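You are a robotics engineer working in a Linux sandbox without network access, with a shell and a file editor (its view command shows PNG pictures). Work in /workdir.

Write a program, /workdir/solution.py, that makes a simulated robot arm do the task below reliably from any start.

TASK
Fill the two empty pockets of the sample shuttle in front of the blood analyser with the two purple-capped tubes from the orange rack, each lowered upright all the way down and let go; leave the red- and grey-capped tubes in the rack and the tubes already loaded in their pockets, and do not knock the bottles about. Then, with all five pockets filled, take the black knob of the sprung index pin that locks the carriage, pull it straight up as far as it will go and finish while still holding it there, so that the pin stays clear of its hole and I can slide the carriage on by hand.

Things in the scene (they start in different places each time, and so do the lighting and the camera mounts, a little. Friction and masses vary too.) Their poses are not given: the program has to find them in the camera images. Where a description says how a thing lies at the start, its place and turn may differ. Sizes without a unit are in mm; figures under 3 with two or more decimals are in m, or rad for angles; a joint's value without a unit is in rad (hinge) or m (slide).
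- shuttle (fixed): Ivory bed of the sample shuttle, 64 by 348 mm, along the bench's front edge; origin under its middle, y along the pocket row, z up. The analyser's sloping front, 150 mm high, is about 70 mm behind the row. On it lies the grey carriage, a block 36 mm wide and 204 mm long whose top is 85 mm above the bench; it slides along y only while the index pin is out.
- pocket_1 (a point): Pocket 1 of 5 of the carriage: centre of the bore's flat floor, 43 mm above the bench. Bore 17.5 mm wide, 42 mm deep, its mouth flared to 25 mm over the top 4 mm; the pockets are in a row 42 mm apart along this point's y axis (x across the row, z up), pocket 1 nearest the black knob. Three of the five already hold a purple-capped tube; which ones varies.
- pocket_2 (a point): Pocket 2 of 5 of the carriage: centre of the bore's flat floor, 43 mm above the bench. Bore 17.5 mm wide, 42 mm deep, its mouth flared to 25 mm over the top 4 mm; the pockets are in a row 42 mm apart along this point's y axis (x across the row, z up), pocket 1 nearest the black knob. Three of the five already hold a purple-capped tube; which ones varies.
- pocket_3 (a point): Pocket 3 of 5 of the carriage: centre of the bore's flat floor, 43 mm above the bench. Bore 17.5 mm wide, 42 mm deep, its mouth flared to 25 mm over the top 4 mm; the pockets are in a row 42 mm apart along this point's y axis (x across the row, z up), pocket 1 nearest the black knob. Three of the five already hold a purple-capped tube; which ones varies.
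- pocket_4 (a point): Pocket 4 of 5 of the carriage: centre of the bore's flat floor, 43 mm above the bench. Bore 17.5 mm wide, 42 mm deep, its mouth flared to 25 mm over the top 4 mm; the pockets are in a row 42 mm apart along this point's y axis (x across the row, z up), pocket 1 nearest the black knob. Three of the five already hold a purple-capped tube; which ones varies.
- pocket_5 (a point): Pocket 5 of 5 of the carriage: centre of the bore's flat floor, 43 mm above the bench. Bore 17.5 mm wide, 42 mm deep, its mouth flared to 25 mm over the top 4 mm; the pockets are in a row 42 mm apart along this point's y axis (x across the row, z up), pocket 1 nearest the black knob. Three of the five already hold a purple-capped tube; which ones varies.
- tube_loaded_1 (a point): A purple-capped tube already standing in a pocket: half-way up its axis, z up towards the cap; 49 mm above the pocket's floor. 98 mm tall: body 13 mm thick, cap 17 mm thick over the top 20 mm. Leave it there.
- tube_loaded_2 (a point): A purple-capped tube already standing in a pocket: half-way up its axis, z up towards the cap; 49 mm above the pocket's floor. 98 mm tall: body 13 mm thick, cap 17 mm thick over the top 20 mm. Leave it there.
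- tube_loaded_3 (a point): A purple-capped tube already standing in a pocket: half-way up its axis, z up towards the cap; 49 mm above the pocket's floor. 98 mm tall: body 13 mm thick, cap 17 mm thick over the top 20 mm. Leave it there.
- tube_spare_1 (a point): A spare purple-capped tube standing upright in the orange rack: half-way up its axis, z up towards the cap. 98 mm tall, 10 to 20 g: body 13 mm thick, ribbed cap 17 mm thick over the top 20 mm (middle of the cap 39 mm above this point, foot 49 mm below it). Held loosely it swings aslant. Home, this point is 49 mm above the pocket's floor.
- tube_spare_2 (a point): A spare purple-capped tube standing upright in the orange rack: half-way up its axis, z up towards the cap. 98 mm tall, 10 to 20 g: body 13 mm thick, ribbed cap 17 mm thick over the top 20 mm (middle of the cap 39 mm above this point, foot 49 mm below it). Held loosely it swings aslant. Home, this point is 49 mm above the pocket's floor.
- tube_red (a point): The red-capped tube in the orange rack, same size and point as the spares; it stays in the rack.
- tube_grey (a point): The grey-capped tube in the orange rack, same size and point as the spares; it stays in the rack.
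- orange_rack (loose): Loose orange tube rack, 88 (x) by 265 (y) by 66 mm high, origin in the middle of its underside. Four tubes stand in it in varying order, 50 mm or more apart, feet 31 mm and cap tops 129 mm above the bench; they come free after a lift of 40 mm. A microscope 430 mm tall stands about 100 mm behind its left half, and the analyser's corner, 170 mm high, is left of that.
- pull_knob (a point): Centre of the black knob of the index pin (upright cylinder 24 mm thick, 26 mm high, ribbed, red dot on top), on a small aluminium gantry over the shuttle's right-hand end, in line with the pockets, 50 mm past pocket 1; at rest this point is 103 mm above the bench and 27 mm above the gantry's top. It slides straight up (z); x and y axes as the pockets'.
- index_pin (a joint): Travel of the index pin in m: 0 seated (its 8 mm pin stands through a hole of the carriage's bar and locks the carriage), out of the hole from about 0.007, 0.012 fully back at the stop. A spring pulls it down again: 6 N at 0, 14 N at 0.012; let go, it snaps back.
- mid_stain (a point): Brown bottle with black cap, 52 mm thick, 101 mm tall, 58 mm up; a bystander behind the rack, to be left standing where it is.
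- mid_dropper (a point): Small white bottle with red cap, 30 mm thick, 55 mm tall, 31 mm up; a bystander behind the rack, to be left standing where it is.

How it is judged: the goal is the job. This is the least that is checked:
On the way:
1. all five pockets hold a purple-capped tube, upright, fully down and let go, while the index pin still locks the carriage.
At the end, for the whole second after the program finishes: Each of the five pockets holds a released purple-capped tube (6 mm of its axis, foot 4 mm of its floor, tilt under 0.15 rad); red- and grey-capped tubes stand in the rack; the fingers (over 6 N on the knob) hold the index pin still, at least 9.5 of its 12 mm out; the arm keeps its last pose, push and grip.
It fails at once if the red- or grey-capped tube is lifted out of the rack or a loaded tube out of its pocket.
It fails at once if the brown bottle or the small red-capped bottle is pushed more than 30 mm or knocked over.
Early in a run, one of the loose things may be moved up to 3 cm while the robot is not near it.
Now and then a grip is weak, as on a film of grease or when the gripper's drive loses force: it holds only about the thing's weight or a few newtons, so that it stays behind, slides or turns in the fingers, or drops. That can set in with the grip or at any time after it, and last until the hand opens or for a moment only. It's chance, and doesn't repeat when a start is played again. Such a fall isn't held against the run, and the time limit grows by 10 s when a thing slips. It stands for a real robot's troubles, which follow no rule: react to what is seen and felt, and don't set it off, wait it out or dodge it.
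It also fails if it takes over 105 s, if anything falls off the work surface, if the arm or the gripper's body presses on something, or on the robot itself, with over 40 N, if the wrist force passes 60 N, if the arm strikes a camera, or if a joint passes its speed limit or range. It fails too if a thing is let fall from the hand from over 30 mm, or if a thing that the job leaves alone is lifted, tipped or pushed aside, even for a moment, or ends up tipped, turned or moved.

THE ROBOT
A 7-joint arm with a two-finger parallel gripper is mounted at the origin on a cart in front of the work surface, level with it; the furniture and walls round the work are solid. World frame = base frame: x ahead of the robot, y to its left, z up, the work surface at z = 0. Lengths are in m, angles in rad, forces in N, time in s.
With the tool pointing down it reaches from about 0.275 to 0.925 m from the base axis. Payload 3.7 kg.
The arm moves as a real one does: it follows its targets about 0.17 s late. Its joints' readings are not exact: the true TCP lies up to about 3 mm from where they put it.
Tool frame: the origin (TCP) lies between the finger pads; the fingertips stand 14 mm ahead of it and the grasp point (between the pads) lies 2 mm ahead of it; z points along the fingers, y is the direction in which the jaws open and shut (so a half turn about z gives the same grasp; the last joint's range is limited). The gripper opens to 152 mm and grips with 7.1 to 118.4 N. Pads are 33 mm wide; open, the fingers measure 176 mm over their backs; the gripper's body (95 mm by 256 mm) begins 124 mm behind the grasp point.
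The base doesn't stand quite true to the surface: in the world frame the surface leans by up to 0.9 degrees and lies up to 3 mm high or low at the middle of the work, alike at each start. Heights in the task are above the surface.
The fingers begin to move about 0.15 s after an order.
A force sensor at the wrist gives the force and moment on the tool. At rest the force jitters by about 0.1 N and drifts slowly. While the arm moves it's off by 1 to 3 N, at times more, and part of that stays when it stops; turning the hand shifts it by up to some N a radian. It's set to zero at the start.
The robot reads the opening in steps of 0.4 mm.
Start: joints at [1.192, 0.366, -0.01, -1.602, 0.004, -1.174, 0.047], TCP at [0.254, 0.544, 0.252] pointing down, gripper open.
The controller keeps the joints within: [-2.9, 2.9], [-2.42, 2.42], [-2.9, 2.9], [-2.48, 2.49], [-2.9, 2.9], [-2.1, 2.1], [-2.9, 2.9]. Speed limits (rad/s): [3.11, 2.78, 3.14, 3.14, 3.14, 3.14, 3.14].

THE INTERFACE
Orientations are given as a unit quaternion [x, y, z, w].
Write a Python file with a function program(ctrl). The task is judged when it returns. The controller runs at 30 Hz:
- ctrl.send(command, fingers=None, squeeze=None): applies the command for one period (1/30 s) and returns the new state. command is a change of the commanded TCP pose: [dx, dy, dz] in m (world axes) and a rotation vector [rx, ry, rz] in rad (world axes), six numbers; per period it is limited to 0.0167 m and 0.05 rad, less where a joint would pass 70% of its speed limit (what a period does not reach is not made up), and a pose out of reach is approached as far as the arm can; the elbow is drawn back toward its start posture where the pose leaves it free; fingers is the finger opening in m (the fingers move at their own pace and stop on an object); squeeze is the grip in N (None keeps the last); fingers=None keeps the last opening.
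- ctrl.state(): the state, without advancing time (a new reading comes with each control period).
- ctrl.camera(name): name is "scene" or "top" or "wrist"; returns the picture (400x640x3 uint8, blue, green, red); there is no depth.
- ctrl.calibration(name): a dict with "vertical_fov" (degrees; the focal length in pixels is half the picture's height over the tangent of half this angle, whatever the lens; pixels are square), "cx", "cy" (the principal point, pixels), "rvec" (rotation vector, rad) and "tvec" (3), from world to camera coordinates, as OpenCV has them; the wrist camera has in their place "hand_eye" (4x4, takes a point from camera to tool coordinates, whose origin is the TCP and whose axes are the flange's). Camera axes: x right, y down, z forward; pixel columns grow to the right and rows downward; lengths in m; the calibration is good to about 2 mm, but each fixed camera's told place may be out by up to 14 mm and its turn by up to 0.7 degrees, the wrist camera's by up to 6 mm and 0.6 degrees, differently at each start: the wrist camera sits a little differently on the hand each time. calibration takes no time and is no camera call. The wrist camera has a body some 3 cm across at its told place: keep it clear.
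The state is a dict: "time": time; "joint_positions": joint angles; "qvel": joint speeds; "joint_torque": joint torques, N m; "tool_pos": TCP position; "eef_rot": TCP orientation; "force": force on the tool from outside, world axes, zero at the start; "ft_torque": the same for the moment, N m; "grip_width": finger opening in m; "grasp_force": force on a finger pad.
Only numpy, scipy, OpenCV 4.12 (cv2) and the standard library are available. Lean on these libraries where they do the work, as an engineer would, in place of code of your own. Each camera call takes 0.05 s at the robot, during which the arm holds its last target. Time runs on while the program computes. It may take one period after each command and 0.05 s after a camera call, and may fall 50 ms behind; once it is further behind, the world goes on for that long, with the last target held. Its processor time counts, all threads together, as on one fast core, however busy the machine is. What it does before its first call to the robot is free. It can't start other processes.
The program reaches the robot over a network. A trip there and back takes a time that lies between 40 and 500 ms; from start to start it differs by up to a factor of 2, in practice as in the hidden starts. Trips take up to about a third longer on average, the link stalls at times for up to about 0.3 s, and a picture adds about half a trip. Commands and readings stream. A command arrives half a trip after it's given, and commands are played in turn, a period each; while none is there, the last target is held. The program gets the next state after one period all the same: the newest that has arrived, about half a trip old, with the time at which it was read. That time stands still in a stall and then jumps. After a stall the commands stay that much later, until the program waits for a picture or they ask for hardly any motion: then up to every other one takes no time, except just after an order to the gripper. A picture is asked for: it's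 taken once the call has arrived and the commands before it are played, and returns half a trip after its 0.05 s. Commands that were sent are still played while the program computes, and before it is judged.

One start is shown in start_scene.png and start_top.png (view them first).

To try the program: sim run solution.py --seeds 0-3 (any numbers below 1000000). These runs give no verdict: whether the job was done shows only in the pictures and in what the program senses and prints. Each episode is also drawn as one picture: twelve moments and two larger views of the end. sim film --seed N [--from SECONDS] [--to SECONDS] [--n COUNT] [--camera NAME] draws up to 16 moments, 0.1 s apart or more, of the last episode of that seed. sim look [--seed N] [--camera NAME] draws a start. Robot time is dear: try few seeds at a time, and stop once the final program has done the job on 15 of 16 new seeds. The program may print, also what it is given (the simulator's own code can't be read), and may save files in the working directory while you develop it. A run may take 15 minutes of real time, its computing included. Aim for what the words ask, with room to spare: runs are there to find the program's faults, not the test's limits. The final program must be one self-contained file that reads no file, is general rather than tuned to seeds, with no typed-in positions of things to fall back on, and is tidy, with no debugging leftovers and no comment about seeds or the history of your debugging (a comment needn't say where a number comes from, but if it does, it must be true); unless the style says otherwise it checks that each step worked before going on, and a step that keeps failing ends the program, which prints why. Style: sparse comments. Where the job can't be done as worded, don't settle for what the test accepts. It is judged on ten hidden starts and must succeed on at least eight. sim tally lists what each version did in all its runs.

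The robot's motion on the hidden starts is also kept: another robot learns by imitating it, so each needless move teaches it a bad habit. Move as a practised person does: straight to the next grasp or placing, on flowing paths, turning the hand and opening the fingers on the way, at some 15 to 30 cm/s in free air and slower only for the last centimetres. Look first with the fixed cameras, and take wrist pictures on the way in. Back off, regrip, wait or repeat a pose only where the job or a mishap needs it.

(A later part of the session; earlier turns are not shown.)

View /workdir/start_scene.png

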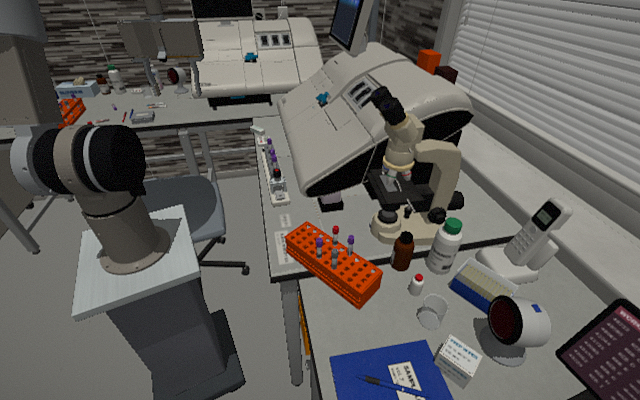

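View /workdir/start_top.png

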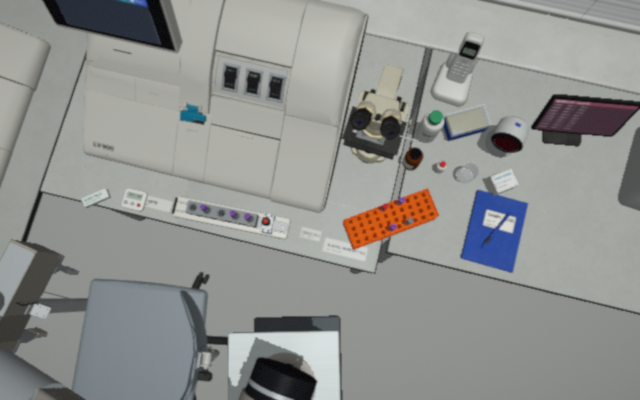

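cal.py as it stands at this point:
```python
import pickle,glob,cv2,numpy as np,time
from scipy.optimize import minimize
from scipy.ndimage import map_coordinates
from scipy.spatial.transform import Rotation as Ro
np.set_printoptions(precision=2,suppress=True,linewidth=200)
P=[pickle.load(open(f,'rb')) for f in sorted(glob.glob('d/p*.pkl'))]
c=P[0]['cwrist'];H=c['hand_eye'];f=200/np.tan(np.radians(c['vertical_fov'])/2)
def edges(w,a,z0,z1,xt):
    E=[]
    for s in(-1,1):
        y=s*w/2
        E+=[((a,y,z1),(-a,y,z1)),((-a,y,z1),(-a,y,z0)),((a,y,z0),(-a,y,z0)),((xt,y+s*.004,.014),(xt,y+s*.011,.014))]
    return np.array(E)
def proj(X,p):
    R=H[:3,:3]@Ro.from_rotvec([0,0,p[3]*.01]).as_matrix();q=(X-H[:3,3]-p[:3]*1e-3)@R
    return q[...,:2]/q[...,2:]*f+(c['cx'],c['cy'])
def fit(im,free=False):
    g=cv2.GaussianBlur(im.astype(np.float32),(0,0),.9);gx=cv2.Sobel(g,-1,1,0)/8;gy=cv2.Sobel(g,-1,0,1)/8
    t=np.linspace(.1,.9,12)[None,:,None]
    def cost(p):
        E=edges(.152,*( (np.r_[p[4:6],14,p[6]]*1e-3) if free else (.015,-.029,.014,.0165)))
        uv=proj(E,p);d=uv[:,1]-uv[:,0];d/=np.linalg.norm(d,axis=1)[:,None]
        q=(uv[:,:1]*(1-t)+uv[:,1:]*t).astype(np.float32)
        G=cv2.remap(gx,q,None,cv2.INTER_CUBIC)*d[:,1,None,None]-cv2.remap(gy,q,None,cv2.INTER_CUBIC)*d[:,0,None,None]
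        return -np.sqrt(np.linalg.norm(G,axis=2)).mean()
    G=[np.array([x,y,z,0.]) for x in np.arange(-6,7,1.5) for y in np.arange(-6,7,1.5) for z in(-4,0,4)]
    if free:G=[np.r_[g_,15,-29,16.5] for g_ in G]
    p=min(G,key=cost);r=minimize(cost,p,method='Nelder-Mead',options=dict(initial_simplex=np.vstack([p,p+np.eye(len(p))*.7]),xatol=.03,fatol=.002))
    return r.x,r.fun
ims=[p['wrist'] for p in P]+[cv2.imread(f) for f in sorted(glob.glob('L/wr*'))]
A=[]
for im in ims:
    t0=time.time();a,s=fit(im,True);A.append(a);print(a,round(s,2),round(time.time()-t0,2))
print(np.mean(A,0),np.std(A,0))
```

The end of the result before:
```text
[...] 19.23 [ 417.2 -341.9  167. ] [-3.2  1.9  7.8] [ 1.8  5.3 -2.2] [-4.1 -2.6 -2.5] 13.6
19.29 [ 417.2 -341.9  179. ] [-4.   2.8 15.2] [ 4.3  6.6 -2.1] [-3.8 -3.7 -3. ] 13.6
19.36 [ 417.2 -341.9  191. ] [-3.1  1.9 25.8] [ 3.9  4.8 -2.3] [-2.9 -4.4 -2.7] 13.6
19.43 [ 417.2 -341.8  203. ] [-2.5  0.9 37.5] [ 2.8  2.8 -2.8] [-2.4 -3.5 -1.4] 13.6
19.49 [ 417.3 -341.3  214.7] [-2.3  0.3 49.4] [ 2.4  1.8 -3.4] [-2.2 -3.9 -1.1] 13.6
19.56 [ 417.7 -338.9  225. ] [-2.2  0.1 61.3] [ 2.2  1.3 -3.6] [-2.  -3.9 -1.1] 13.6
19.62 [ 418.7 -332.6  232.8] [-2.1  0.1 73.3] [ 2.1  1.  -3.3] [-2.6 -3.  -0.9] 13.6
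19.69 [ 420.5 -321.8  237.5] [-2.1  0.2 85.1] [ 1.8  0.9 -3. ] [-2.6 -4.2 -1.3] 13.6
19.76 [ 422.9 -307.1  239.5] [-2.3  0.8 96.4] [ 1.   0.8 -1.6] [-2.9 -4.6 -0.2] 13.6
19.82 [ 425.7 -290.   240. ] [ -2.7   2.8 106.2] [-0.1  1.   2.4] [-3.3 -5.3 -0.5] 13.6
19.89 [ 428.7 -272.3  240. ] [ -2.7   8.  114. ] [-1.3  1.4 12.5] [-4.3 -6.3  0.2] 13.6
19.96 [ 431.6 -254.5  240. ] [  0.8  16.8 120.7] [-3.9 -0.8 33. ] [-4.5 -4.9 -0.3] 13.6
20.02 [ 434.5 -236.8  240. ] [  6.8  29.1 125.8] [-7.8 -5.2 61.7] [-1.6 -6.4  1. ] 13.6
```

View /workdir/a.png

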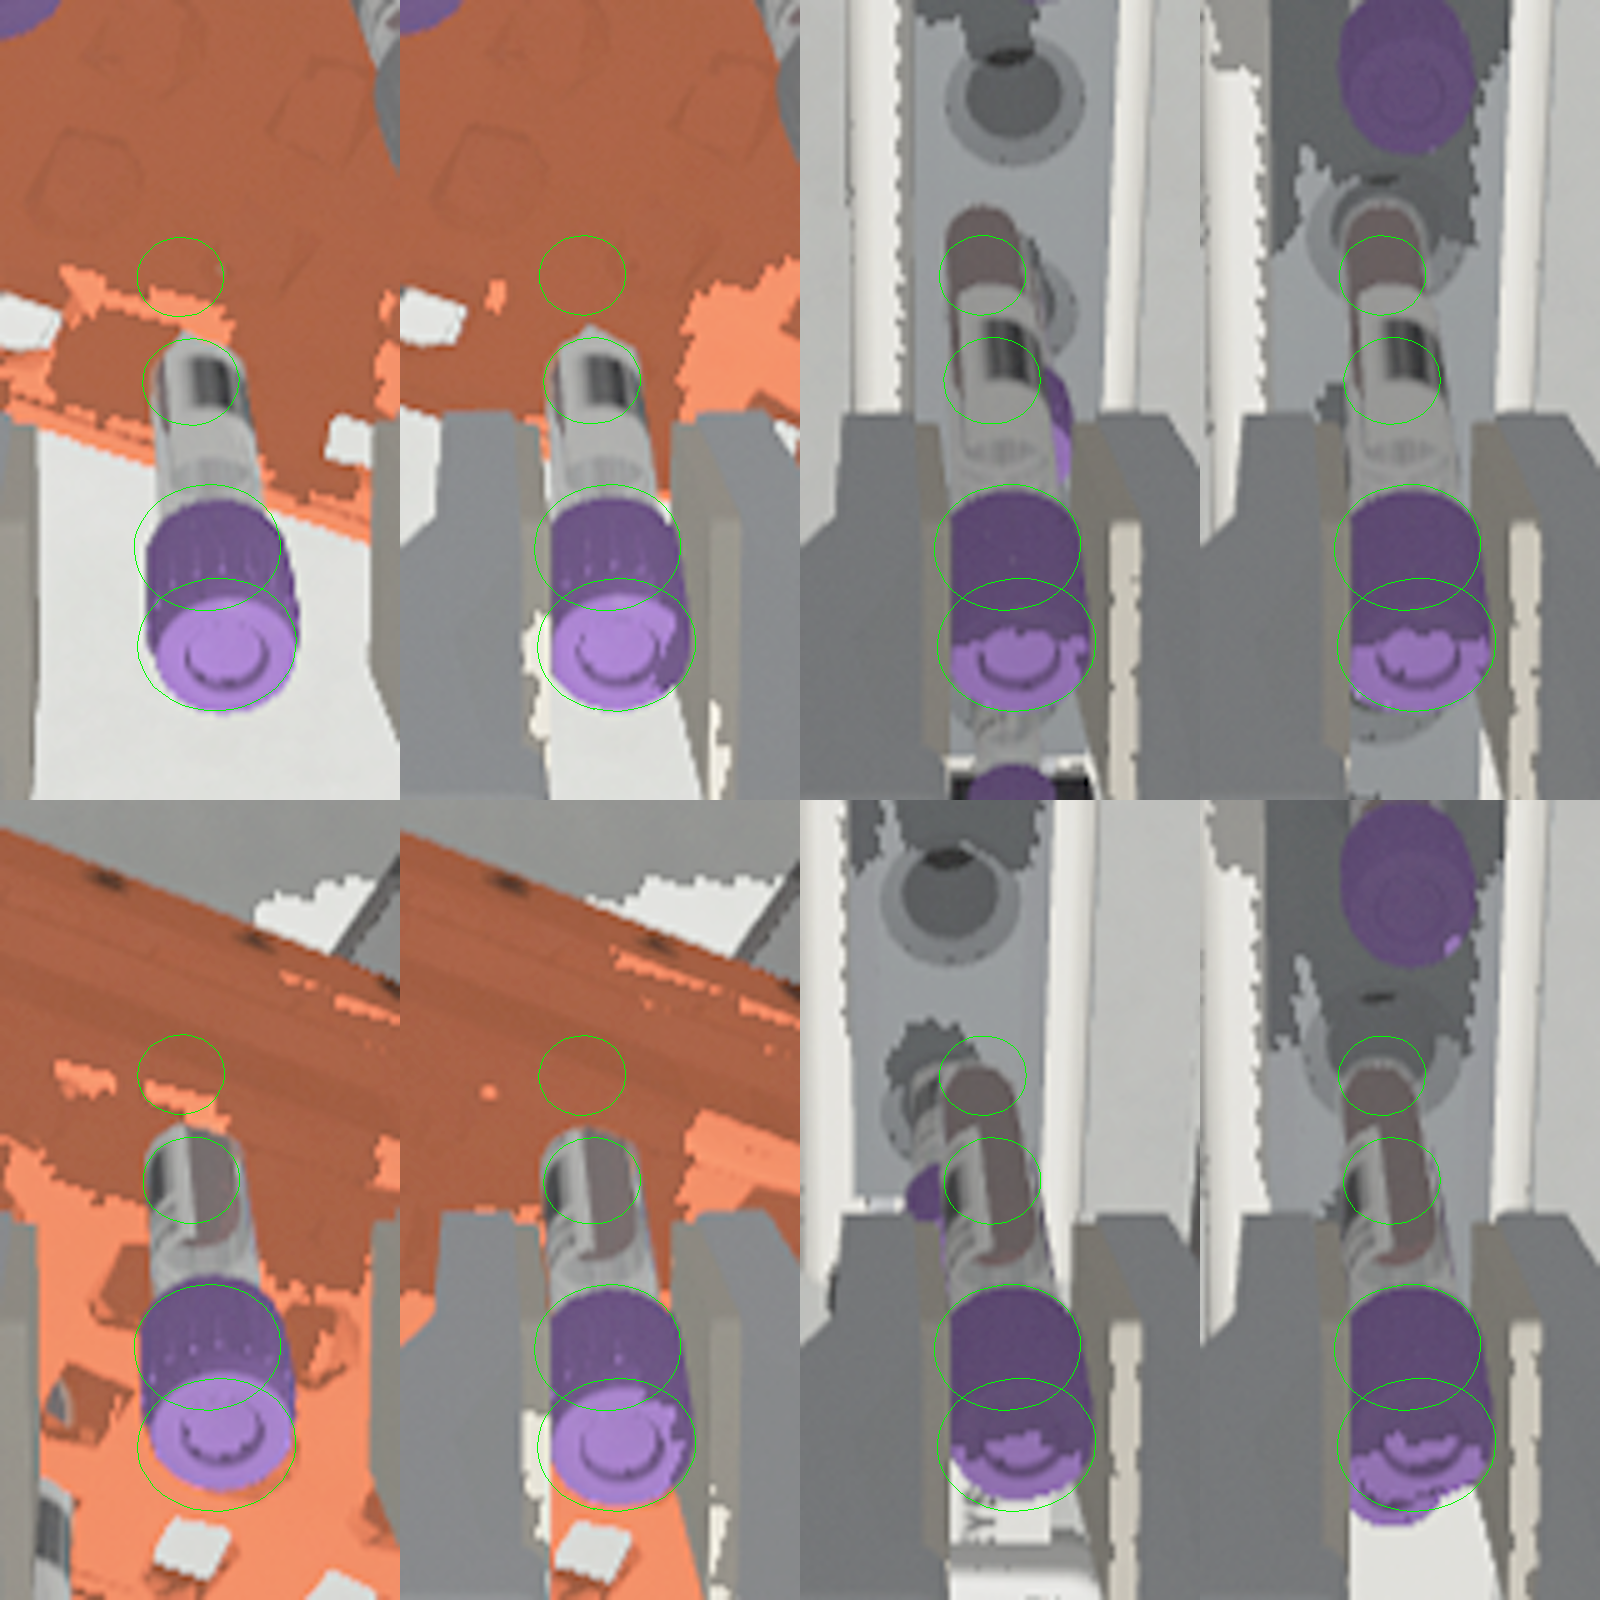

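```bash
cd /workdir; cat > solution.py <<'E'
"""Load two purple-capped tubes into the sample shuttle, then hold its index pin out.

A hand pose is (x, y, z, yaw, lean). Lean tips the hand about the jaw axis, towards the wrist camera's
side: it keeps the gripper's body off the microscope and shows the camera the whole of a held tube.
"""
import itertools
from collections import deque

import cv2
import numpy as np
from scipy.optimize import minimize
from scipy.spatial.transform import Rotation

DT = 1 / 30
UP = np.array([0.0, 0.0, 1.0])

# Sizes and heights above the bench; a cap's height is that of its middle.
RACK_TOP, RACK_CAP = 0.066, 0.119
MOUTH, POCKET_CAP, KNOB_TOP = 0.085, 0.131, 0.116
KNOB_TO_POCKET, PITCH, PIN_TRAVEL = 0.050, 0.042, 0.012
CAP_RADIUS, CAP_LENGTH, BODY_RADIUS, CAP_TO_FOOT = 0.008, 0.019, 0.0065, 0.088

LEAN, RACK_TURN = np.radians(15), np.radians(60)
FAST, NEAR, TURN_RATE = 0.27, 0.12, 1.2
LOOK_Z, CLEAR_Z, CARRY_Z, KNOB_GRASP_Z = 0.175, 0.225, 0.255, 0.104
GRASP_DEPTH = 0.003
LOOK_OPENING, TUBE_OPENING, KNOB_OPENING = 0.05, 0.032, 0.044
TUBE_SQUEEZE, KNOB_SQUEEZE, PULL = 15.0, 60.0, 20.0
TRIES = 4


class Failure(Exception):
    """The job cannot go on."""


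class Slip(Exception):
    """The tube has left the fingers."""


def pose(point, z, yaw, lean=LEAN):
    return np.array([point[0], point[1], z, yaw, lean])


def attitude(yaw, lean):
    return Rotation.from_euler("ZXY", [yaw, np.pi, -lean])


def flat_distance(a, b):
    return np.linalg.norm(a[:2] - b[:2])


# ---------------------------------------------------------------- vision

class View:
    """A picture with the pose of the camera that took it."""

    def __init__(self, image, calibration, rotation, origin):
        self.image, self.rotation, self.origin = image, rotation, origin
        self.focal = image.shape[0] / 2 / np.tan(np.radians(calibration["vertical_fov"]) / 2)
        self.centre = np.array([calibration["cx"], calibration["cy"]])

    def project(self, points):
        local = (points - self.origin) @ self.rotation
        return local[..., :2] / local[..., 2:] * self.focal + self.centre

    def ray(self, pixel):
        return self.rotation @ np.append((pixel - self.centre) / self.focal, 1)

    def at_height(self, pixel, z):
        ray = self.ray(pixel)
        return self.origin + ray * (z - self.origin[2]) / ray[2]


def tint(image, measure):
    b, g, r = cv2.split(image.astype(np.float32) + 8)
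    return measure(b, g, r) * 3 / (b + g + r)


def purple(b, g, r):
    return np.minimum(b - g, 2.5 * (r - g))


def red(b, g, r):
    return r - np.maximum(g, b) - 2 * abs(g - b)


def orange(b, g, r):
    return np.minimum(r - g, 4 * (g - b))


def blood(b, g, r):
    return r - 2 * g + b


def sample(image, pixels):
    return cv2.remap(image, pixels.astype(np.float32), None, cv2.INTER_CUBIC)


def blobs(image, measure, floor, min_area):
    """Centre and area of each patch of a colour, outlined at half its strength."""
    strength = tint(image, measure)
    count, labels, stats, _ = cv2.connectedComponentsWithStats((strength > floor).astype(np.uint8))
    found = []
    for label in range(1, count):
        x, y, w, h, area = stats[label]
        if area >= min_area:
            patch = strength[y:y + h, x:x + w] * (labels[y:y + h, x:x + w] == label)
            rows, columns = np.nonzero(patch > 0.5 * np.percentile(patch[patch > 0], 80))
            found.append((np.array([columns.mean() + x, rows.mean() + y]), len(rows)))
    return found


def caps(view, z, min_area=80):
    """Purple patches as (place at height z, area as a share of an upright cap's there)."""
    angles = np.linspace(0, 2 * np.pi, 24, endpoint=False)
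    outline = np.array([(CAP_RADIUS * np.cos(a), CAP_RADIUS * np.sin(a), end * CAP_LENGTH / 2)
                        for a in angles for end in (-1, 1)])
    found = []
    for pixel, area in blobs(view.image, purple, 0.17, min_area):
        place = view.at_height(pixel, z)
        hull = cv2.convexHull(view.project(place + outline).astype(np.float32))
        found.append((place, area / cv2.contourArea(hull)))
    return found


def whole_caps(view, z):
    return [place for place, share in caps(view, z) if 0.85 < share < 1.2]


def fit_wrist_mount(image, calibration, opening):
    """Correct the told camera mount by fitting the finger pads' edges; returns rotation and origin."""
    half, near, tip, finger = 0.0153, -0.0294, 0.014, 0.0165
    edges = []
    for side in (-1, 1):
        y = side * opening / 2
        edges += [((half, y, tip), (-half, y, tip)), ((-half, y, tip), (-half, y, near)),
                  ((half, y, near), (-half, y, near)),
                  ((finger, y + side * 0.004, tip), (finger, y + side * 0.011, tip))]
    edges = np.array(edges)
    smooth = cv2.GaussianBlur(image.astype(np.float32), (0, 0), 0.9)
    grad_x, grad_y = cv2.Sobel(smooth, -1, 1, 0), cv2.Sobel(smooth, -1, 0, 1)
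    along = np.linspace(0.1, 0.9, 12)[None, :, None]
    told = np.asarray(calibration["hand_eye"])

    def mount(error):
        roll = Rotation.from_rotvec([0, 0, error[3] / 100]).as_matrix()
        return told[:3, :3] @ roll, told[:3, 3] + error[:3] / 1000

    def cost(error):
        ends = View(image, calibration, *mount(error)).project(edges)
        span = ends[:, 1] - ends[:, 0]
        pixels = ends[:, :1] + span[:, None] * along
        tangent = (span / np.linalg.norm(span, axis=1, keepdims=True))[..., None, None]
        across = sample(grad_x, pixels) * tangent[:, 1] - sample(grad_y, pixels) * tangent[:, 0]
        return -np.sqrt(np.linalg.norm(across, axis=2)).mean()

    steps = np.arange(-7.5, 8, 1.5)
    start = min(map(np.array, itertools.product(steps, steps, (-4, 0, 4), (0,))), key=cost)
    options = dict(initial_simplex=np.vstack([start, start + 0.7 * np.eye(4)]), xatol=0.03, fatol=0.005)
    return mount(minimize(cost, start, method="Nelder-Mead", options=options).x)


def held_tube(view):
    """From a view in tool coordinates: the held cap's middle and the tube's slant about the jaw axis."""
    axis = np.array([np.sin(LEAN), 0, np.cos(LEAN)])
    places = np.linspace(-0.03, 0.025, 221)[:, None] * axis
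    track = view.project(places)
    cap, gap = None, 10
    for pixel, _ in blobs(view.image, purple, 0.17, 300):
        gaps = np.linalg.norm(track - pixel, axis=1)
        if gaps.min() < gap:
            cap, gap = places[gaps.argmin()], gaps.min()
    if cap is None:
        return None

    # The foot is where the blood's tint ends in a half circle.
    slants = np.radians(np.arange(-12, 60, 0.25))
    feet = cap + (CAP_TO_FOOT - BODY_RADIUS) * np.c_[np.sin(slants), 0 * slants, np.cos(slants)]
    radius = BODY_RADIUS * view.focal / ((feet - view.origin) @ view.rotation)[:, 2]
    arc = np.radians(np.linspace(-75, 75, 15))
    rim = radius[:, None, None] * np.c_[np.sin(arc), -np.cos(arc)]
    strength = cv2.GaussianBlur(np.clip(tint(view.image, blood), -0.05, 0.2), (0, 0), 0.7)

    def band(*scales):
        return np.mean([sample(strength, view.project(feet)[:, None] + s * rim) for s in scales], axis=(0, 2))

    contrast = band(0.5, 0.65, 0.8) - band(1.0, 1.15, 1.3)
    return cap, slants[contrast.argmax()] if contrast.max() > 0.03 else LEAN


class Shuttle:
    """The line of the knob and the five pockets."""

    def __init__(self, knob, along, loaded):
        self.knob, self.along, self.loaded = knob, along, loaded
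        self.back = np.cross(along, UP)
        self.yaw = np.arctan2(along[1], along[0]) % (2 * np.pi) - np.pi

    def pocket(self, index):
        return self.knob + (KNOB_TO_POCKET + PITCH * index) * self.along

    def knob_in(self, view):
        dots = [view.at_height(pixel, KNOB_TOP) for pixel, area in blobs(view.image, red, 0.3, 80)]
        dots = [dot for dot in dots if flat_distance(dot, self.knob) < 0.035]
        return min(dots, key=lambda dot: flat_distance(dot, self.knob), default=None)

    def refine(self, view):
        """Shift the line onto the knob and the tubes that were loaded at the start."""
        marks = [(cap, self.pocket(i)) for cap in whole_caps(view, POCKET_CAP) for i in self.loaded
                 if abs((cap - self.pocket(i)) @ self.along) < PITCH / 2
                 and abs((cap - self.pocket(i)) @ self.back) < 0.035]
        knob = self.knob_in(view)
        if knob is not None and view.project(knob)[1] > 12:
            marks.append((knob, self.knob))
        if marks:
            self.knob = self.knob + np.mean([seen - known for seen, known in marks], axis=0) * (1, 1, 0)
        return bool(marks)


def find_shuttle(view):
    """The red dot and three purple caps that best fit the shuttle's spacing."""
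    tubes = [place for place, share in caps(view, POCKET_CAP, 10) if 0.4 < share < 1.8]
    best, best_error = None, 0.006
    for pixel, _ in blobs(view.image, red, 0.15, 6):
        knob = view.at_height(pixel, KNOB_TOP)
        near = [(tube - knob) * (1, 1, 0) for tube in tubes if 0.03 < flat_distance(tube, knob) < 0.24]
        for trio in map(np.array, itertools.combinations(near, 3)):
            along = trio.sum(axis=0) / np.linalg.norm(trio.sum(axis=0))
            index = np.clip(np.round((trio @ along - KNOB_TO_POCKET) / PITCH), 0, 4).astype(int)
            error = np.abs(trio - np.outer(KNOB_TO_POCKET + PITCH * index, along)).max()
            if error < best_error and len(set(index)) == 3:
                best, best_error = Shuttle(knob, along, set(index.tolist())), error
    return best


def find_spares(view):
    """The two purple caps over the orange rack."""
    mask = cv2.morphologyEx((tint(view.image, orange) > 0.35).astype(np.uint8), cv2.MORPH_CLOSE, np.ones((5, 5)))
    outlines, _ = cv2.findContours(mask, cv2.RETR_EXTERNAL, cv2.CHAIN_APPROX_SIMPLE)
    if not outlines:
        return []
    corners = cv2.boxPoints(cv2.minAreaRect(max(outlines, key=cv2.contourArea)))
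    rack = np.float32([view.at_height(corner, RACK_TOP)[:2] for corner in corners])
    inside = [(place, share) for place, share in caps(view, RACK_CAP, 10)
              if 0.4 < share < 1.8 and cv2.pointPolygonTest(rack, tuple(place[:2]), True) > 0]
    return [place for place, _ in sorted(inside, key=lambda cap: abs(cap[1] - 1))[:2]]


# ---------------------------------------------------------------- motion

class Arm:
    def __init__(self, ctrl):
        self.ctrl, self.state = ctrl, ctrl.state()
        self.sent, self.sent_attitude = self.position.copy(), Rotation.from_quat(self.state["eef_rot"])
        heading = self.sent_attitude.apply([1, 0, 0])
        self.pose = pose(self.sent, self.sent[2], np.arctan2(heading[1], heading[0]), 0)
        self.recent = deque([self.pose] * 15, maxlen=15)
        self.trim = np.zeros(3)
        self.calibration = ctrl.calibration("wrist")
        self.mount = fit_wrist_mount(ctrl.camera("wrist"), self.calibration, self.width)

    @property
    def position(self):
        return np.asarray(self.state["tool_pos"])

    @property
    def force(self):
        return np.asarray(self.state["force"])

    @property
    def width(self):
        return self.state["grip_width"]

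    def step(self, target, fingers=None, squeeze=None, steer=True):
        """One period. Joint friction lets the hand stray sideways; steering trims that out."""
        if steer and flat_distance(target, self.recent[0]) < 0.002:
            self.trim[:2] += 0.05 * np.clip(target[:2] - self.position[:2], -0.002, 0.002)
            self.trim = np.clip(self.trim, -0.004, 0.004)
        elif steer:
            self.trim *= 0.95
        place, turned = target[:3] + self.trim, attitude(*target[3:])
        command = np.r_[place - self.sent, (turned * self.sent_attitude.inv()).as_rotvec()]
        self.state = self.ctrl.send(command, fingers=fingers, squeeze=squeeze)
        self.sent, self.sent_attitude, self.pose = place, turned, target
        self.recent.append(target)

    def move(self, legs, fingers=None, until=None, blend=0.45):
        """Flow through (pose, speed) legs with rounded corners; True if `until` cut the move short."""
        points, times = [self.pose], [0.0]
        for point, speed in legs:
            change = point - points[-1]
            times.append(times[-1] + max(np.linalg.norm(change[:3]) / speed,
                                         np.linalg.norm(change[3:]) / TURN_RATE, 1e-4))
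            points.append(point)
        count = round(blend / DT)
        window = np.hanning(count + 3)[1:-1]
        clock = np.arange(1 - count, np.ceil(times[-1] / DT) + count + 1) * DT
        path = [np.convolve(np.interp(clock, times, column), window / window.sum(), "valid")
                for column in np.transpose(points)]
        for target in np.transpose(path):
            self.step(target, fingers)
            if until and until():
                return True
        return False

    def wait(self, until, seconds, **grip):
        for _ in range(round(seconds / DT)):
            if until():
                return True
            self.step(self.pose, **grip)
        return until()

    def arrive(self, within=0.004):
        if not self.wait(lambda: np.linalg.norm(self.position - self.pose[:3]) < within, 2.5):
            raise Failure("the hand does not reach its target")

    def grip(self, squeeze):
        self.step(self.pose, fingers=0.0, squeeze=squeeze)
        self.wait(lambda: self.state["grasp_force"] > 0.5 * squeeze or self.width < 0.005, 1.0)

    def release(self, opening):
        self.step(self.pose, fingers=opening)
        if not self.wait(lambda: self.width > opening - 0.008, 2.0):
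            raise Failure("the fingers do not open")

    def look(self):
        """A wrist picture from the pose last commanded."""
        self.arrive()
        image = self.ctrl.camera("wrist")
        self.state = self.ctrl.state()
        hand = Rotation.from_quat(self.state["eef_rot"]).as_matrix()
        return View(image, self.calibration, hand @ self.mount[0], self.position + hand @ self.mount[1])

    def in_hand(self, view):
        return View(view.image, self.calibration, *self.mount)


def fixed_view(ctrl, name):
    calibration = ctrl.calibration(name)
    rotation = Rotation.from_rotvec(np.ravel(calibration["rvec"])).inv().as_matrix()
    return View(ctrl.camera(name), calibration, rotation, -rotation @ np.ravel(calibration["tvec"]))


# ---------------------------------------------------------------- the job

class Job:
    def __init__(self, ctrl):
        for _ in range(TRIES):
            view = fixed_view(ctrl, "top")
            self.shuttle, self.spares = find_shuttle(view), find_spares(view)
            if self.shuttle and len(self.spares) == 2:
                break
        else:
            raise Failure("the top camera does not show the shuttle and two spare tubes")
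        self.arm = Arm(ctrl)
        self.rack_yaw = self.shuttle.yaw - RACK_TURN
        self.exit = []

    def run(self):
        # Far pocket first: the camera then sees only tubes that stand centred in their pockets.
        for index in sorted(set(range(5)) - self.shuttle.loaded, reverse=True):
            self.load(index)
        self.hold_pin()

    def travel(self, legs, **options):
        """Move, first rising clear of whatever was last let go."""
        legs, self.exit = self.exit + legs, []
        return self.arm.move(legs, **options)

    def sweep(self, outside, at_rack):
        """Poses on an arc to the rack that stays in front of the analyser and the microscope."""
        depth = (at_rack[:3] - self.shuttle.knob) @ self.shuttle.back
        corner = at_rack.copy()
        corner[:3] -= max(depth + 0.01, 0) * self.shuttle.back
        return [(1 - t) ** 2 * outside + 2 * t * (1 - t) * corner + t ** 2 * at_rack for t in np.linspace(0, 1, 16)]

    def check_held(self):
        if self.arm.width < 0.010:
            raise Slip

    def load(self, index):
        spare = self.spares.pop(0)
        start = self.exit[-1][0] if self.exit else self.arm.pose
        arc = self.sweep(start, pose(spare, LOOK_Z, self.rack_yaw))
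        self.travel([(point, FAST) for point in arc], fingers=LOOK_OPENING)
        for _ in range(TRIES):
            spare = self.sight_spare(spare)
            try:
                self.pick(spare)
                self.carry(index)
                self.insert(index)
                return
            except Slip:
                print("the tube slipped out of the fingers")
                if self.arm.pose[2] > CLEAR_Z:
                    raise Failure("the tube fell on the way")
                self.arm.move([(pose(spare, LOOK_Z, self.rack_yaw), NEAR)], fingers=LOOK_OPENING)
        raise Failure("the tube keeps slipping out of the fingers")

    def sight_spare(self, guess):
        """Place the spare nearest the guess with the wrist camera; the other one is updated with it."""
        for _ in range(TRIES):
            view = self.arm.look()
            seen = sorted((cap for cap in caps(view, RACK_CAP) if flat_distance(cap[0], guess) < 0.13),
                          key=lambda cap: flat_distance(cap[0], guess))
            if not seen or flat_distance(seen[0][0], guess) > 0.06:
                self.arm.move([(self.arm.pose + (0, 0, 0.015, 0, 0), NEAR)], fingers=2 * LOOK_OPENING)
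                continue
            place, share = seen[0]
            self.spares = [seen[1][0] if len(seen) > 1 else other + place - guess for other in self.spares]
            if 0.85 < share < 1.2:
                return place
            guess = place
            self.arm.move([(pose(guess, LOOK_Z, self.rack_yaw), NEAR)])
        raise Failure("no purple-capped tube stands where it was seen in the rack")

    def pick(self, spare):
        arm, yaw = self.arm, self.rack_yaw
        arm.move([(pose(spare, RACK_CAP + 0.04, yaw), NEAR), (pose(spare, RACK_CAP - GRASP_DEPTH, yaw), 0.08)],
                 fingers=TUBE_OPENING, blend=0.3)
        arm.arrive(0.003)
        arm.grip(TUBE_SQUEEZE)
        self.check_held()
        if arm.width > 0.021:
            raise Failure("the fingers closed on something wider than a cap")

    def look_pose(self, index):
        """Just behind the pocket, where the tube's foot shows against a plain ground."""
        return pose(self.shuttle.pocket(index) + 0.035 * self.shuttle.back, CARRY_Z, self.shuttle.yaw)

    def carry(self, index):
        here, yaw = self.arm.pose, self.rack_yaw
        arc = self.sweep(self.look_pose(index), pose(here, CLEAR_Z + 0.01, yaw))[::-1]
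        legs = [(pose(here, here[2] + 0.03, yaw), 0.08), (arc[0], 0.2)] + [(point, FAST) for point in arc[1:]]
        self.arm.move(legs, until=self.check_held)

    def insert(self, index):
        arm = self.arm
        for _ in range(TRIES):
            view = arm.look()
            self.check_held()
            tube = held_tube(arm.in_hand(view))
            if tube is None or not self.shuttle.refine(view):
                arm.move([(self.look_pose(index) - np.r_[0.02 * self.shuttle.along, 0, 0, 0], NEAR)])
                continue
            if self.lower(index, *tube):
                break
            print("the tube caught on the pocket's mouth")
            arm.move([(pose(arm.pose, CARRY_Z - 0.01, *arm.pose[3:]), NEAR), (self.look_pose(index), NEAR)],
                     until=self.check_held)
        else:
            raise Failure(f"the tube does not go into pocket {index + 1}")
        arm.release(TUBE_OPENING)
        if not self.seated(index, arm.look()):
            raise Failure(f"the tube does not stand in pocket {index + 1}")
        self.exit = [(pose(arm.pose, LOOK_Z + 0.005, *arm.pose[3:]), 0.18)]

    def seated(self, index, view):
        expected = view.project(pose(self.shuttle.pocket(index), POCKET_CAP, 0)[:3])
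        return any(np.linalg.norm(pixel - expected) < 20 for pixel, _ in blobs(view.image, purple, 0.17, 300))

    def lower(self, index, cap, slant):
        """Lower the tube, stood upright, until it rests on the pocket's floor; False if it stops short."""
        arm, yaw, pocket = self.arm, self.shuttle.yaw, self.shuttle.pocket(index)
        lean = np.clip(slant, 0, np.radians(30))
        foot = cap + CAP_TO_FOOT * np.array([np.sin(slant), 0, np.cos(slant)])

        def placing(part, z):
            offset = attitude(yaw, lean).apply(part)
            return pose(pocket - offset, z - offset[2], yaw, lean)

        home = placing(cap, POCKET_CAP)
        legs = [(placing(foot, POCKET_CAP + 0.02), 0.15), (placing(foot, MOUTH + 0.018), NEAR),
                (placing(foot, MOUTH - 0.005), 0.045), (placing(cap, POCKET_CAP + 0.004), 0.06),
                (placing(cap, POCKET_CAP - 0.016), 0.015)]
        free = deque([arm.force[2]], maxlen=10)

        def pressed():
            if arm.width < 0.010:
                return True
            height = arm.position[2] - home[2]
            if height > 0.052:
                free.append(arm.force[2])
                return False
            return arm.force[2] - np.mean(free) > (6 if height > 0.012 else 3)

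        touched = arm.move(legs, until=pressed, blend=0.35) or arm.wait(pressed, 0.4)
        height = arm.position[2] - home[2]
        arm.step(pose(arm.pose, arm.position[2] - 0.001, yaw, lean))
        if touched and abs(height) < 0.012 and arm.width > 0.0145:
            return True
        if arm.width >= 0.010 and height > 0.02:
            return False
        return self.seated(index, arm.look())

    def hold_pin(self):
        arm, yaw = self.arm, self.shuttle.yaw
        for _ in range(TRIES):
            self.travel([(pose(self.shuttle.knob, LOOK_Z, yaw, 0), 0.2)], fingers=KNOB_OPENING)
            knob = self.shuttle.knob_in(arm.look())
            if knob is None:
                continue
            arm.move([(pose(knob, KNOB_TOP + 0.04, yaw, 0), NEAR), (pose(knob, KNOB_GRASP_Z, yaw, 0), 0.1)],
                     blend=0.3)
            arm.arrive(0.002)
            if self.pull():
                return
            print("the knob slipped in the fingers")
            arm.release(KNOB_OPENING)
        raise Failure("the index pin could not be held out")

    def pull(self):
        """Grip the knob and pull until the force is well over the spring's, yielding sideways."""
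        arm = self.arm
        free, start = arm.force.copy(), arm.position[2]
        arm.grip(KNOB_SQUEEZE)
        steady = 0
        for _ in range(round(8 / DT)):
            load = arm.force - free
            tension, rise = -load[2], arm.position[2] - start
            if not 0.019 < arm.width < 0.028 or rise > PIN_TRAVEL + 0.008 or (rise > 0.006 and tension < 3):
                return False
            at_stop = tension > PULL - 2 and rise > PIN_TRAVEL - 0.002
            steady = steady + 1 if at_stop else 0
            if steady * DT > 0.5:
                return True
            lift = np.clip(0.0015 * (PULL + 2 - tension), 0, 0.022) - (0.004 if tension > PULL + 12 else 0)
            sideways = np.zeros(2) if at_stop else np.clip(0.0003 * load[:2], -0.004, 0.004)
            arm.step(arm.pose + np.r_[sideways, lift, 0, 0] * DT, steer=False)
        return False


def program(ctrl):
    try:
        Job(ctrl).run()
        print("done: five pockets filled, index pin held at its stop")
    except Failure as failure:
        print(f"stopped: {failure}")
E
cat > wrap.py <<'E'

import pickle, time, sys
_program=program; LOG=[]; PICS=[]
def _tag():
    f=sys._getframe(); 
    while f:
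        if f.f_code.co_qualname.startswith('Job.') and f.f_code.co_name not in('travel',): return f.f_code.co_name
        f=f.f_back
_step=Arm.step
def step(s,*a,**k):
    _step(s,*a,**k); LOG.append((_tag(),s.pose,s.trim.copy(),s.state))
Arm.step=step
_look=Arm.look
def look(s):
    v=_look(s); PICS.append((_tag(),v.image,s.calibration,v.rotation,v.origin,s.mount,s.state))
    if _tag()=='sight_spare': print('  caps',[(np.round(p[:2],4).tolist(),round(a,2)) for p,a in caps(v,RACK_CAP)])
    return v
Arm.look=look
_held=held_tube
def held_tube(v):
    r=_held(v); print('  held',None if r is None else (round(r[0][2]*1e3,1),np.degrees(r[1]).round(1))); return r
_ref=Shuttle.refine
def refine(s,v):
    k=s.knob; r=_ref(s,v); E=np.array([s.back,s.along]).T
    kn=s.knob_in(v)
    print('  shift',((s.knob-k)@E*1e3).round(1),[(((p-s.knob)@E*1e3).round(1).tolist(),round(a,2)) for p,a in caps(v,POCKET_CAP)],None if kn is None else ((kn-s.knob)@E*1e3).round(1)); return r
Shuttle.refine=refine
_lower=Job.lower
def lower(s,i,*a):
    n=len(LOG); r=_lower(s,i,*a); F=np.array([l[3]['force'] for l in LOG[n:]]); Z=np.array([l[3]['tool_pos'][2] for l in LOG[n:]])
    f0=F[(Z>.18)][-8:].mean(0) if (Z>.18).any() else F[0]; m=(Z<.175)&(Z>Z[-1]+.002)
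    print('  lower',i,r,'z %.1f'%(Z[-1]*1e3),'maxF on way',np.abs(F[m]-f0).max(0).round(1) if m.any() else None,'end',(F[-1]-f0).round(1),'t %.1f'%s.arm.state['time']); return r
Job.lower=lower
_pull=Job.pull
def pull(s):
    f=s.arm.force.copy(); z=s.arm.position[2]; r=_pull(s); print('  pull',r,(s.arm.force-f).round(1),'rise %.1f'%((s.arm.position[2]-z)*1e3),s.arm.width); return r
Job.pull=pull
def program(ctrl):
    try: _program(ctrl)
    finally:
        n='d/s%d.pkl'%(time.time()*1000%1e9); pickle.dump((LOG,PICS),open(n,'wb')); print(n)
E
cat > t_top.py <<'E'
from solution import *
import pickle,glob
P=[pickle.load(open(f,'rb')) for f in sorted(glob.glob('d/p*.pkl'))]
c=P[0]['ctop'];R=Rotation.from_rotvec(c['rvec']).inv().as_matrix()
for im,n in [(p['top'],'p') for p in P]+[(cv2.imread(f),f) for f in sorted(glob.glob('L/top*'))]:
    v=View(im,c,R,-R@c['tvec']);s=find_shuttle(v);sp=find_spares(v)
    sh=[round(a,2) for p,a in caps(v,.125,10) if any(flat_distance(p,q)<.005 for q in sp+([s.pocket(i) for i in s.loaded] if s else []))]
    print(n,s and (sorted(s.loaded),round(np.degrees(s.yaw),1)),len(sp),len(sp)==2 and round(flat_distance(*sp),3),sh)
E
python3 t_top.py
```

```text
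p ([0, 2, 4], np.float64(-104.2)) 2 0.08 [0.8, 0.87, 0.91, 0.88, 0.98]
p ([0, 3, 4], np.float64(-104.6)) 2 0.062 [0.78, 0.77, 0.91, 0.92, 0.87]
p ([0, 1, 2], np.float64(-105.6)) 2 0.078 [0.92, 0.7, 0.85, 0.89, 0.95]
p ([0, 3, 4], np.float64(-105.7)) 2 0.049 [0.72, 0.88, 0.88, 0.88, 1.03]
p ([0, 1, 2], np.float64(-106.2)) 2 0.06 [0.77, 0.89, 0.89, 0.88, 0.87]
p ([2, 3, 4], np.float64(-105.2)) 2 0.079 [0.83, 0.91, 0.8, 0.96, 0.97]
L/top100.png ([0, 1, 3], np.float64(-103.5)) 2 0.061 [0.82, 0.77, 0.85, 0.77, 0.85]
L/top101.png ([0, 1, 4], np.float64(-107.2)) 2 0.05 [0.76, 0.99, 0.74, 0.95, 0.82]
L/top102.png ([0, 1, 2], np.float64(-102.9)) 2 0.05 [0.84, 0.89, 0.75, 0.83, 0.87]
L/top103.png ([1, 2, 3], np.float64(-104.4)) 2 0.06 [0.92, 1.0, 0.97, 0.79, 0.91]
L/top104.png ([0, 1, 4], np.float64(-105.1)) 2 0.061 [0.69, 0.75, 0.92, 0.92, 0.92]
L/top105.png ([0, 2, 4], np.float64(-103.2)) 2 0.049 [0.75, 0.86, 0.81, 0.85, 0.89]
L/top106.png ([0, 3, 4], np.float64(-106.7)) 2 0.061 [0.91, 0.68, 0.99, 0.91, 1.2]
L/top107.png ([1, 2, 3], np.float64(-101.2)) 2 0.08 [0.83, 0.86, 0.89, 0.91, 0.94]
L/top108.png ([0, 2, 4], np.float64(-104.2)) 2 0.051 [0.76, 0.95, 0.96, 0.96, 0.93]
L/top109.png ([0, 1, 4], np.float64(-105.1)) 2 0.051 [0.86, 0.71, 0.85, 0.91, 0.99]
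L/top110.png ([0, 3, 4], np.float64(-105.6)) 2 0.05 [0.73, 1.01, 0.89, 0.77, 0.88]
L/top111.png ([0, 2, 3], np.float64(-101.3)) 2 0.051 [0.92, 0.95, 0.91, 1.12, 1.03]
L/top112.png ([1, 2, 3], np.float64(-105.7)) 2 0.078 [0.72, 0.89, 1.01, 1.03, 0.94]
L/top113.png ([2, 3, 4], np.float64(-108.4)) 2 0.078 [0.74, 0.64, 0.79, 0.84, 0.87]
L/top114.png ([0, 2, 3], np.float64(-105.4)) 2 0.051 [0.91, 0.79, 0.9, 0.83, 0.85]
L/top115.png ([0, 3, 4], np.float64(-105.8)) 2 0.079 [0.79, 0.67, 0.72, 0.81, 0.97]
L/top116.png ([0, 3, 4], np.float64(-106.5)) 2 0.08 [0.74, 0.84, 0.65, 0.88, 0.78]
L/top117.png ([1, 2, 3], np.float64(-107.2)) 2 0.08 [0.87, 0.89, 0.95, 0.82, 0.92]
L/top118.png ([1, 3, 4], np.float64(-103.7)) 2 0.05 [0.79, 0.94, 0.88, 0.99, 1.04]
L/top119.png ([0, 2, 4], np.float64(-106.2)) 2 0.078 [0.78, 0.83, 0.88, 0.83, 0.93]
L/top120.png ([0, 1, 2], np.float64(-105.0)) 2 0.079 [0.92, 0.91, 0.9, 0.88, 0.85]
L/top121.png ([1, 2, 4], np.float64(-105.4)) 2 0.049 [0.75, 0.82, 0.81, 0.92, 0.83]
L/top122.png ([0, 2, 4], np.float64(-106.2)) 2 0.061 [0.69, 0.72, 0.84, 0.89, 0.82]
L/top123.png ([0, 1, 2], np.float64(-107.6)) 2 0.061 [0.85, 0.87, 0.89, 0.91, 0.92]
L/top124.png ([0, 1, 3], np.float64(-103.6)) 2 0.059 [0.68, 0.81, 0.78, 0.88, 0.78]
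L/top125.png ([1, 2, 3], np.float64(-104.0)) 2 0.061 [0.71, 0.82, 0.75, 0.83, 0.88]
L/top126.png ([0, 2, 4], np.float64(-101.7)) 2 0.079 [0.74, 0.92, 0.98, 0.95, 1.04]
L/top127.png ([0, 1, 2], np.float64(-103.3)) 2 0.062 [0.88, 0.81, 0.83, 0.85, 0.88]
L/top128.png ([2, 3, 4], np.float64(-102.2)) 2 0.078 [0.83, 0.91, 0.83, 0.93, 1.01]
L/top129.png ([0, 2, 4], np.float64(-107.8)) 2 0.079 [0.82, 0.92, 0.7, 0.9, 0.89]
L/top130.png ([1, 3, 4], np.float64(-103.6)) 2 0.05 [0.84, 0.74, 0.89, 0.92, 0.99]
L/top131.png ([1, 3, 4], np.float64(-105.9)) 2 0.05 [0.72, 0.77, 0.84, 0.76, 0.81]
L/top132.png ([0, 2, 4], np.float64(-104.6)) 2 0.061 [0.91, 0.93, 0.98, 1.03, 0.95]
L/top133.png ([0, 1, 3], np.float64(-102.3)) 2 0.06 [0.97, 0.71, 1.02, 0.98, 0.87]
L/top134.png ([0, 3, 4], np.float64(-103.9)) 2 0.051 [0.85, 0.95, 0.92, 1.03, 0.9]
L/top135.png ([1, 2, 3], np.float64(-106.2)) 2 0.06 [0.72, 0.76, 0.9, 0.92, 0.83]
L/top136.png ([0, 2, 3], np.float64(-107.9)) 2 0.077 [0.9, 0.77, 0.71, 0.84, 0.8]
L/top137.png ([2, 3, 4], np.float64(-104.6)) 2 0.051 [0.8, 0.82, 0.84, 0.93, 0.96]
L/top138.png ([0, 1, 4], np.float64(-107.2)) 2 0.06 [0.84, 0.79, 0.93, 0.89, 0.83]
L/top139.png ([0, 3, 4], np.float64(-108.1)) 2 0.051 [0.86, 0.91, 1.04, 0.95, 0.92]
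L/top140.png ([1, 2, 3], np.float64(-107.4)) 2 0.061 [0.81, 0.82, 0.92, 0.95, 0.94]
L/top141.png ([0, 2, 3], np.float64(-102.8)) 2 0.051 [0.86, 0.83, 0.88, 0.93, 0.89]
L/top142.png ([2, 3, 4], np.float64(-107.1)) 2 0.062 [0.65, 0.81, 0.86, 0.78, 0.86]
L/top143.png ([0, 2, 3], np.float64(-106.0)) 2 0.05 [0.81, 0.86, 0.78, 0.67, 0.93]
L/top144.png ([0, 2, 3], np.float64(-102.3)) 2 0.08 [0.77, 0.74, 0.82, 0.79, 0.86]
L/top145.png ([1, 2, 4], np.float64(-105.3)) 2 0.06 [0.81, 0.91, 0.76, 0.9, 0.86]
L/top146.png ([0, 2, 4], np.float64(-102.6)) 2 0.049 [0.83, 0.84, 0.85, 0.8, 0.86]
L/top147.png ([0, 2, 3], np.float64(-102.9)) 2 0.05 [1.06, 0.99, 0.97, 0.92, 0.91]
L/top148.png ([1, 2, 4], np.float64(-106.8)) 2 0.05 [0.72, 0.77, 0.73, 0.76, 0.87]
L/top149.png ([1, 2, 4], np.float64(-103.9)) 2 0.079 [0.89, 0.93, 0.92, 0.76, 0.89]
L/top150.png ([2, 3, 4], np.float64(-107.0)) 2 0.079 [0.88, 0.78, 0.8, 0.94, 0.92]
L/top151.png ([2, 3, 4], np.float64(-103.0)) 2 0.062 [0.93, 0.72, 0.74, 0.88, 0.92]
L/top152.png ([1, 2, 4], np.float64(-107.1)) 2 0.051 [0.71, 0.83, 0.76, 0.74, 0.85]
L/top153.png ([1, 2, 3], np.float64(-105.5)) 2 0.05 [0.89, 0.97, 0.96, 0.91, 0.79]
L/top154.png ([0, 2, 4], np.float64(-104.1)) 2 0.05 [0.76, 0.74, 0.98, 0.94, 0.98]
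L/top155.png ([0, 2, 3], np.float64(-104.9)) 2 0.052 [0.93, 0.95, 0.78, 1.0, 0.73]
L/top156.png ([0, 1, 3], np.float64(-103.9)) 2 0.079 [0.86, 0.86, 0.84, 0.95, 0.96]
L/top157.png ([0, 2, 4], np.float64(-104.1)) 2 0.05 [0.75, 0.82, 0.86, 0.93, 0.95]
L/top158.png ([0, 1, 2], np.float64(-104.1)) 2 0.051 [0.85, 0.81, 0.92, 0.78, 0.87]
L/top159.png ([0, 2, 4], np.float64(-101.6)) 2 0.06 [0.79, 0.78, 0.91, 0.99, 0.85]
```

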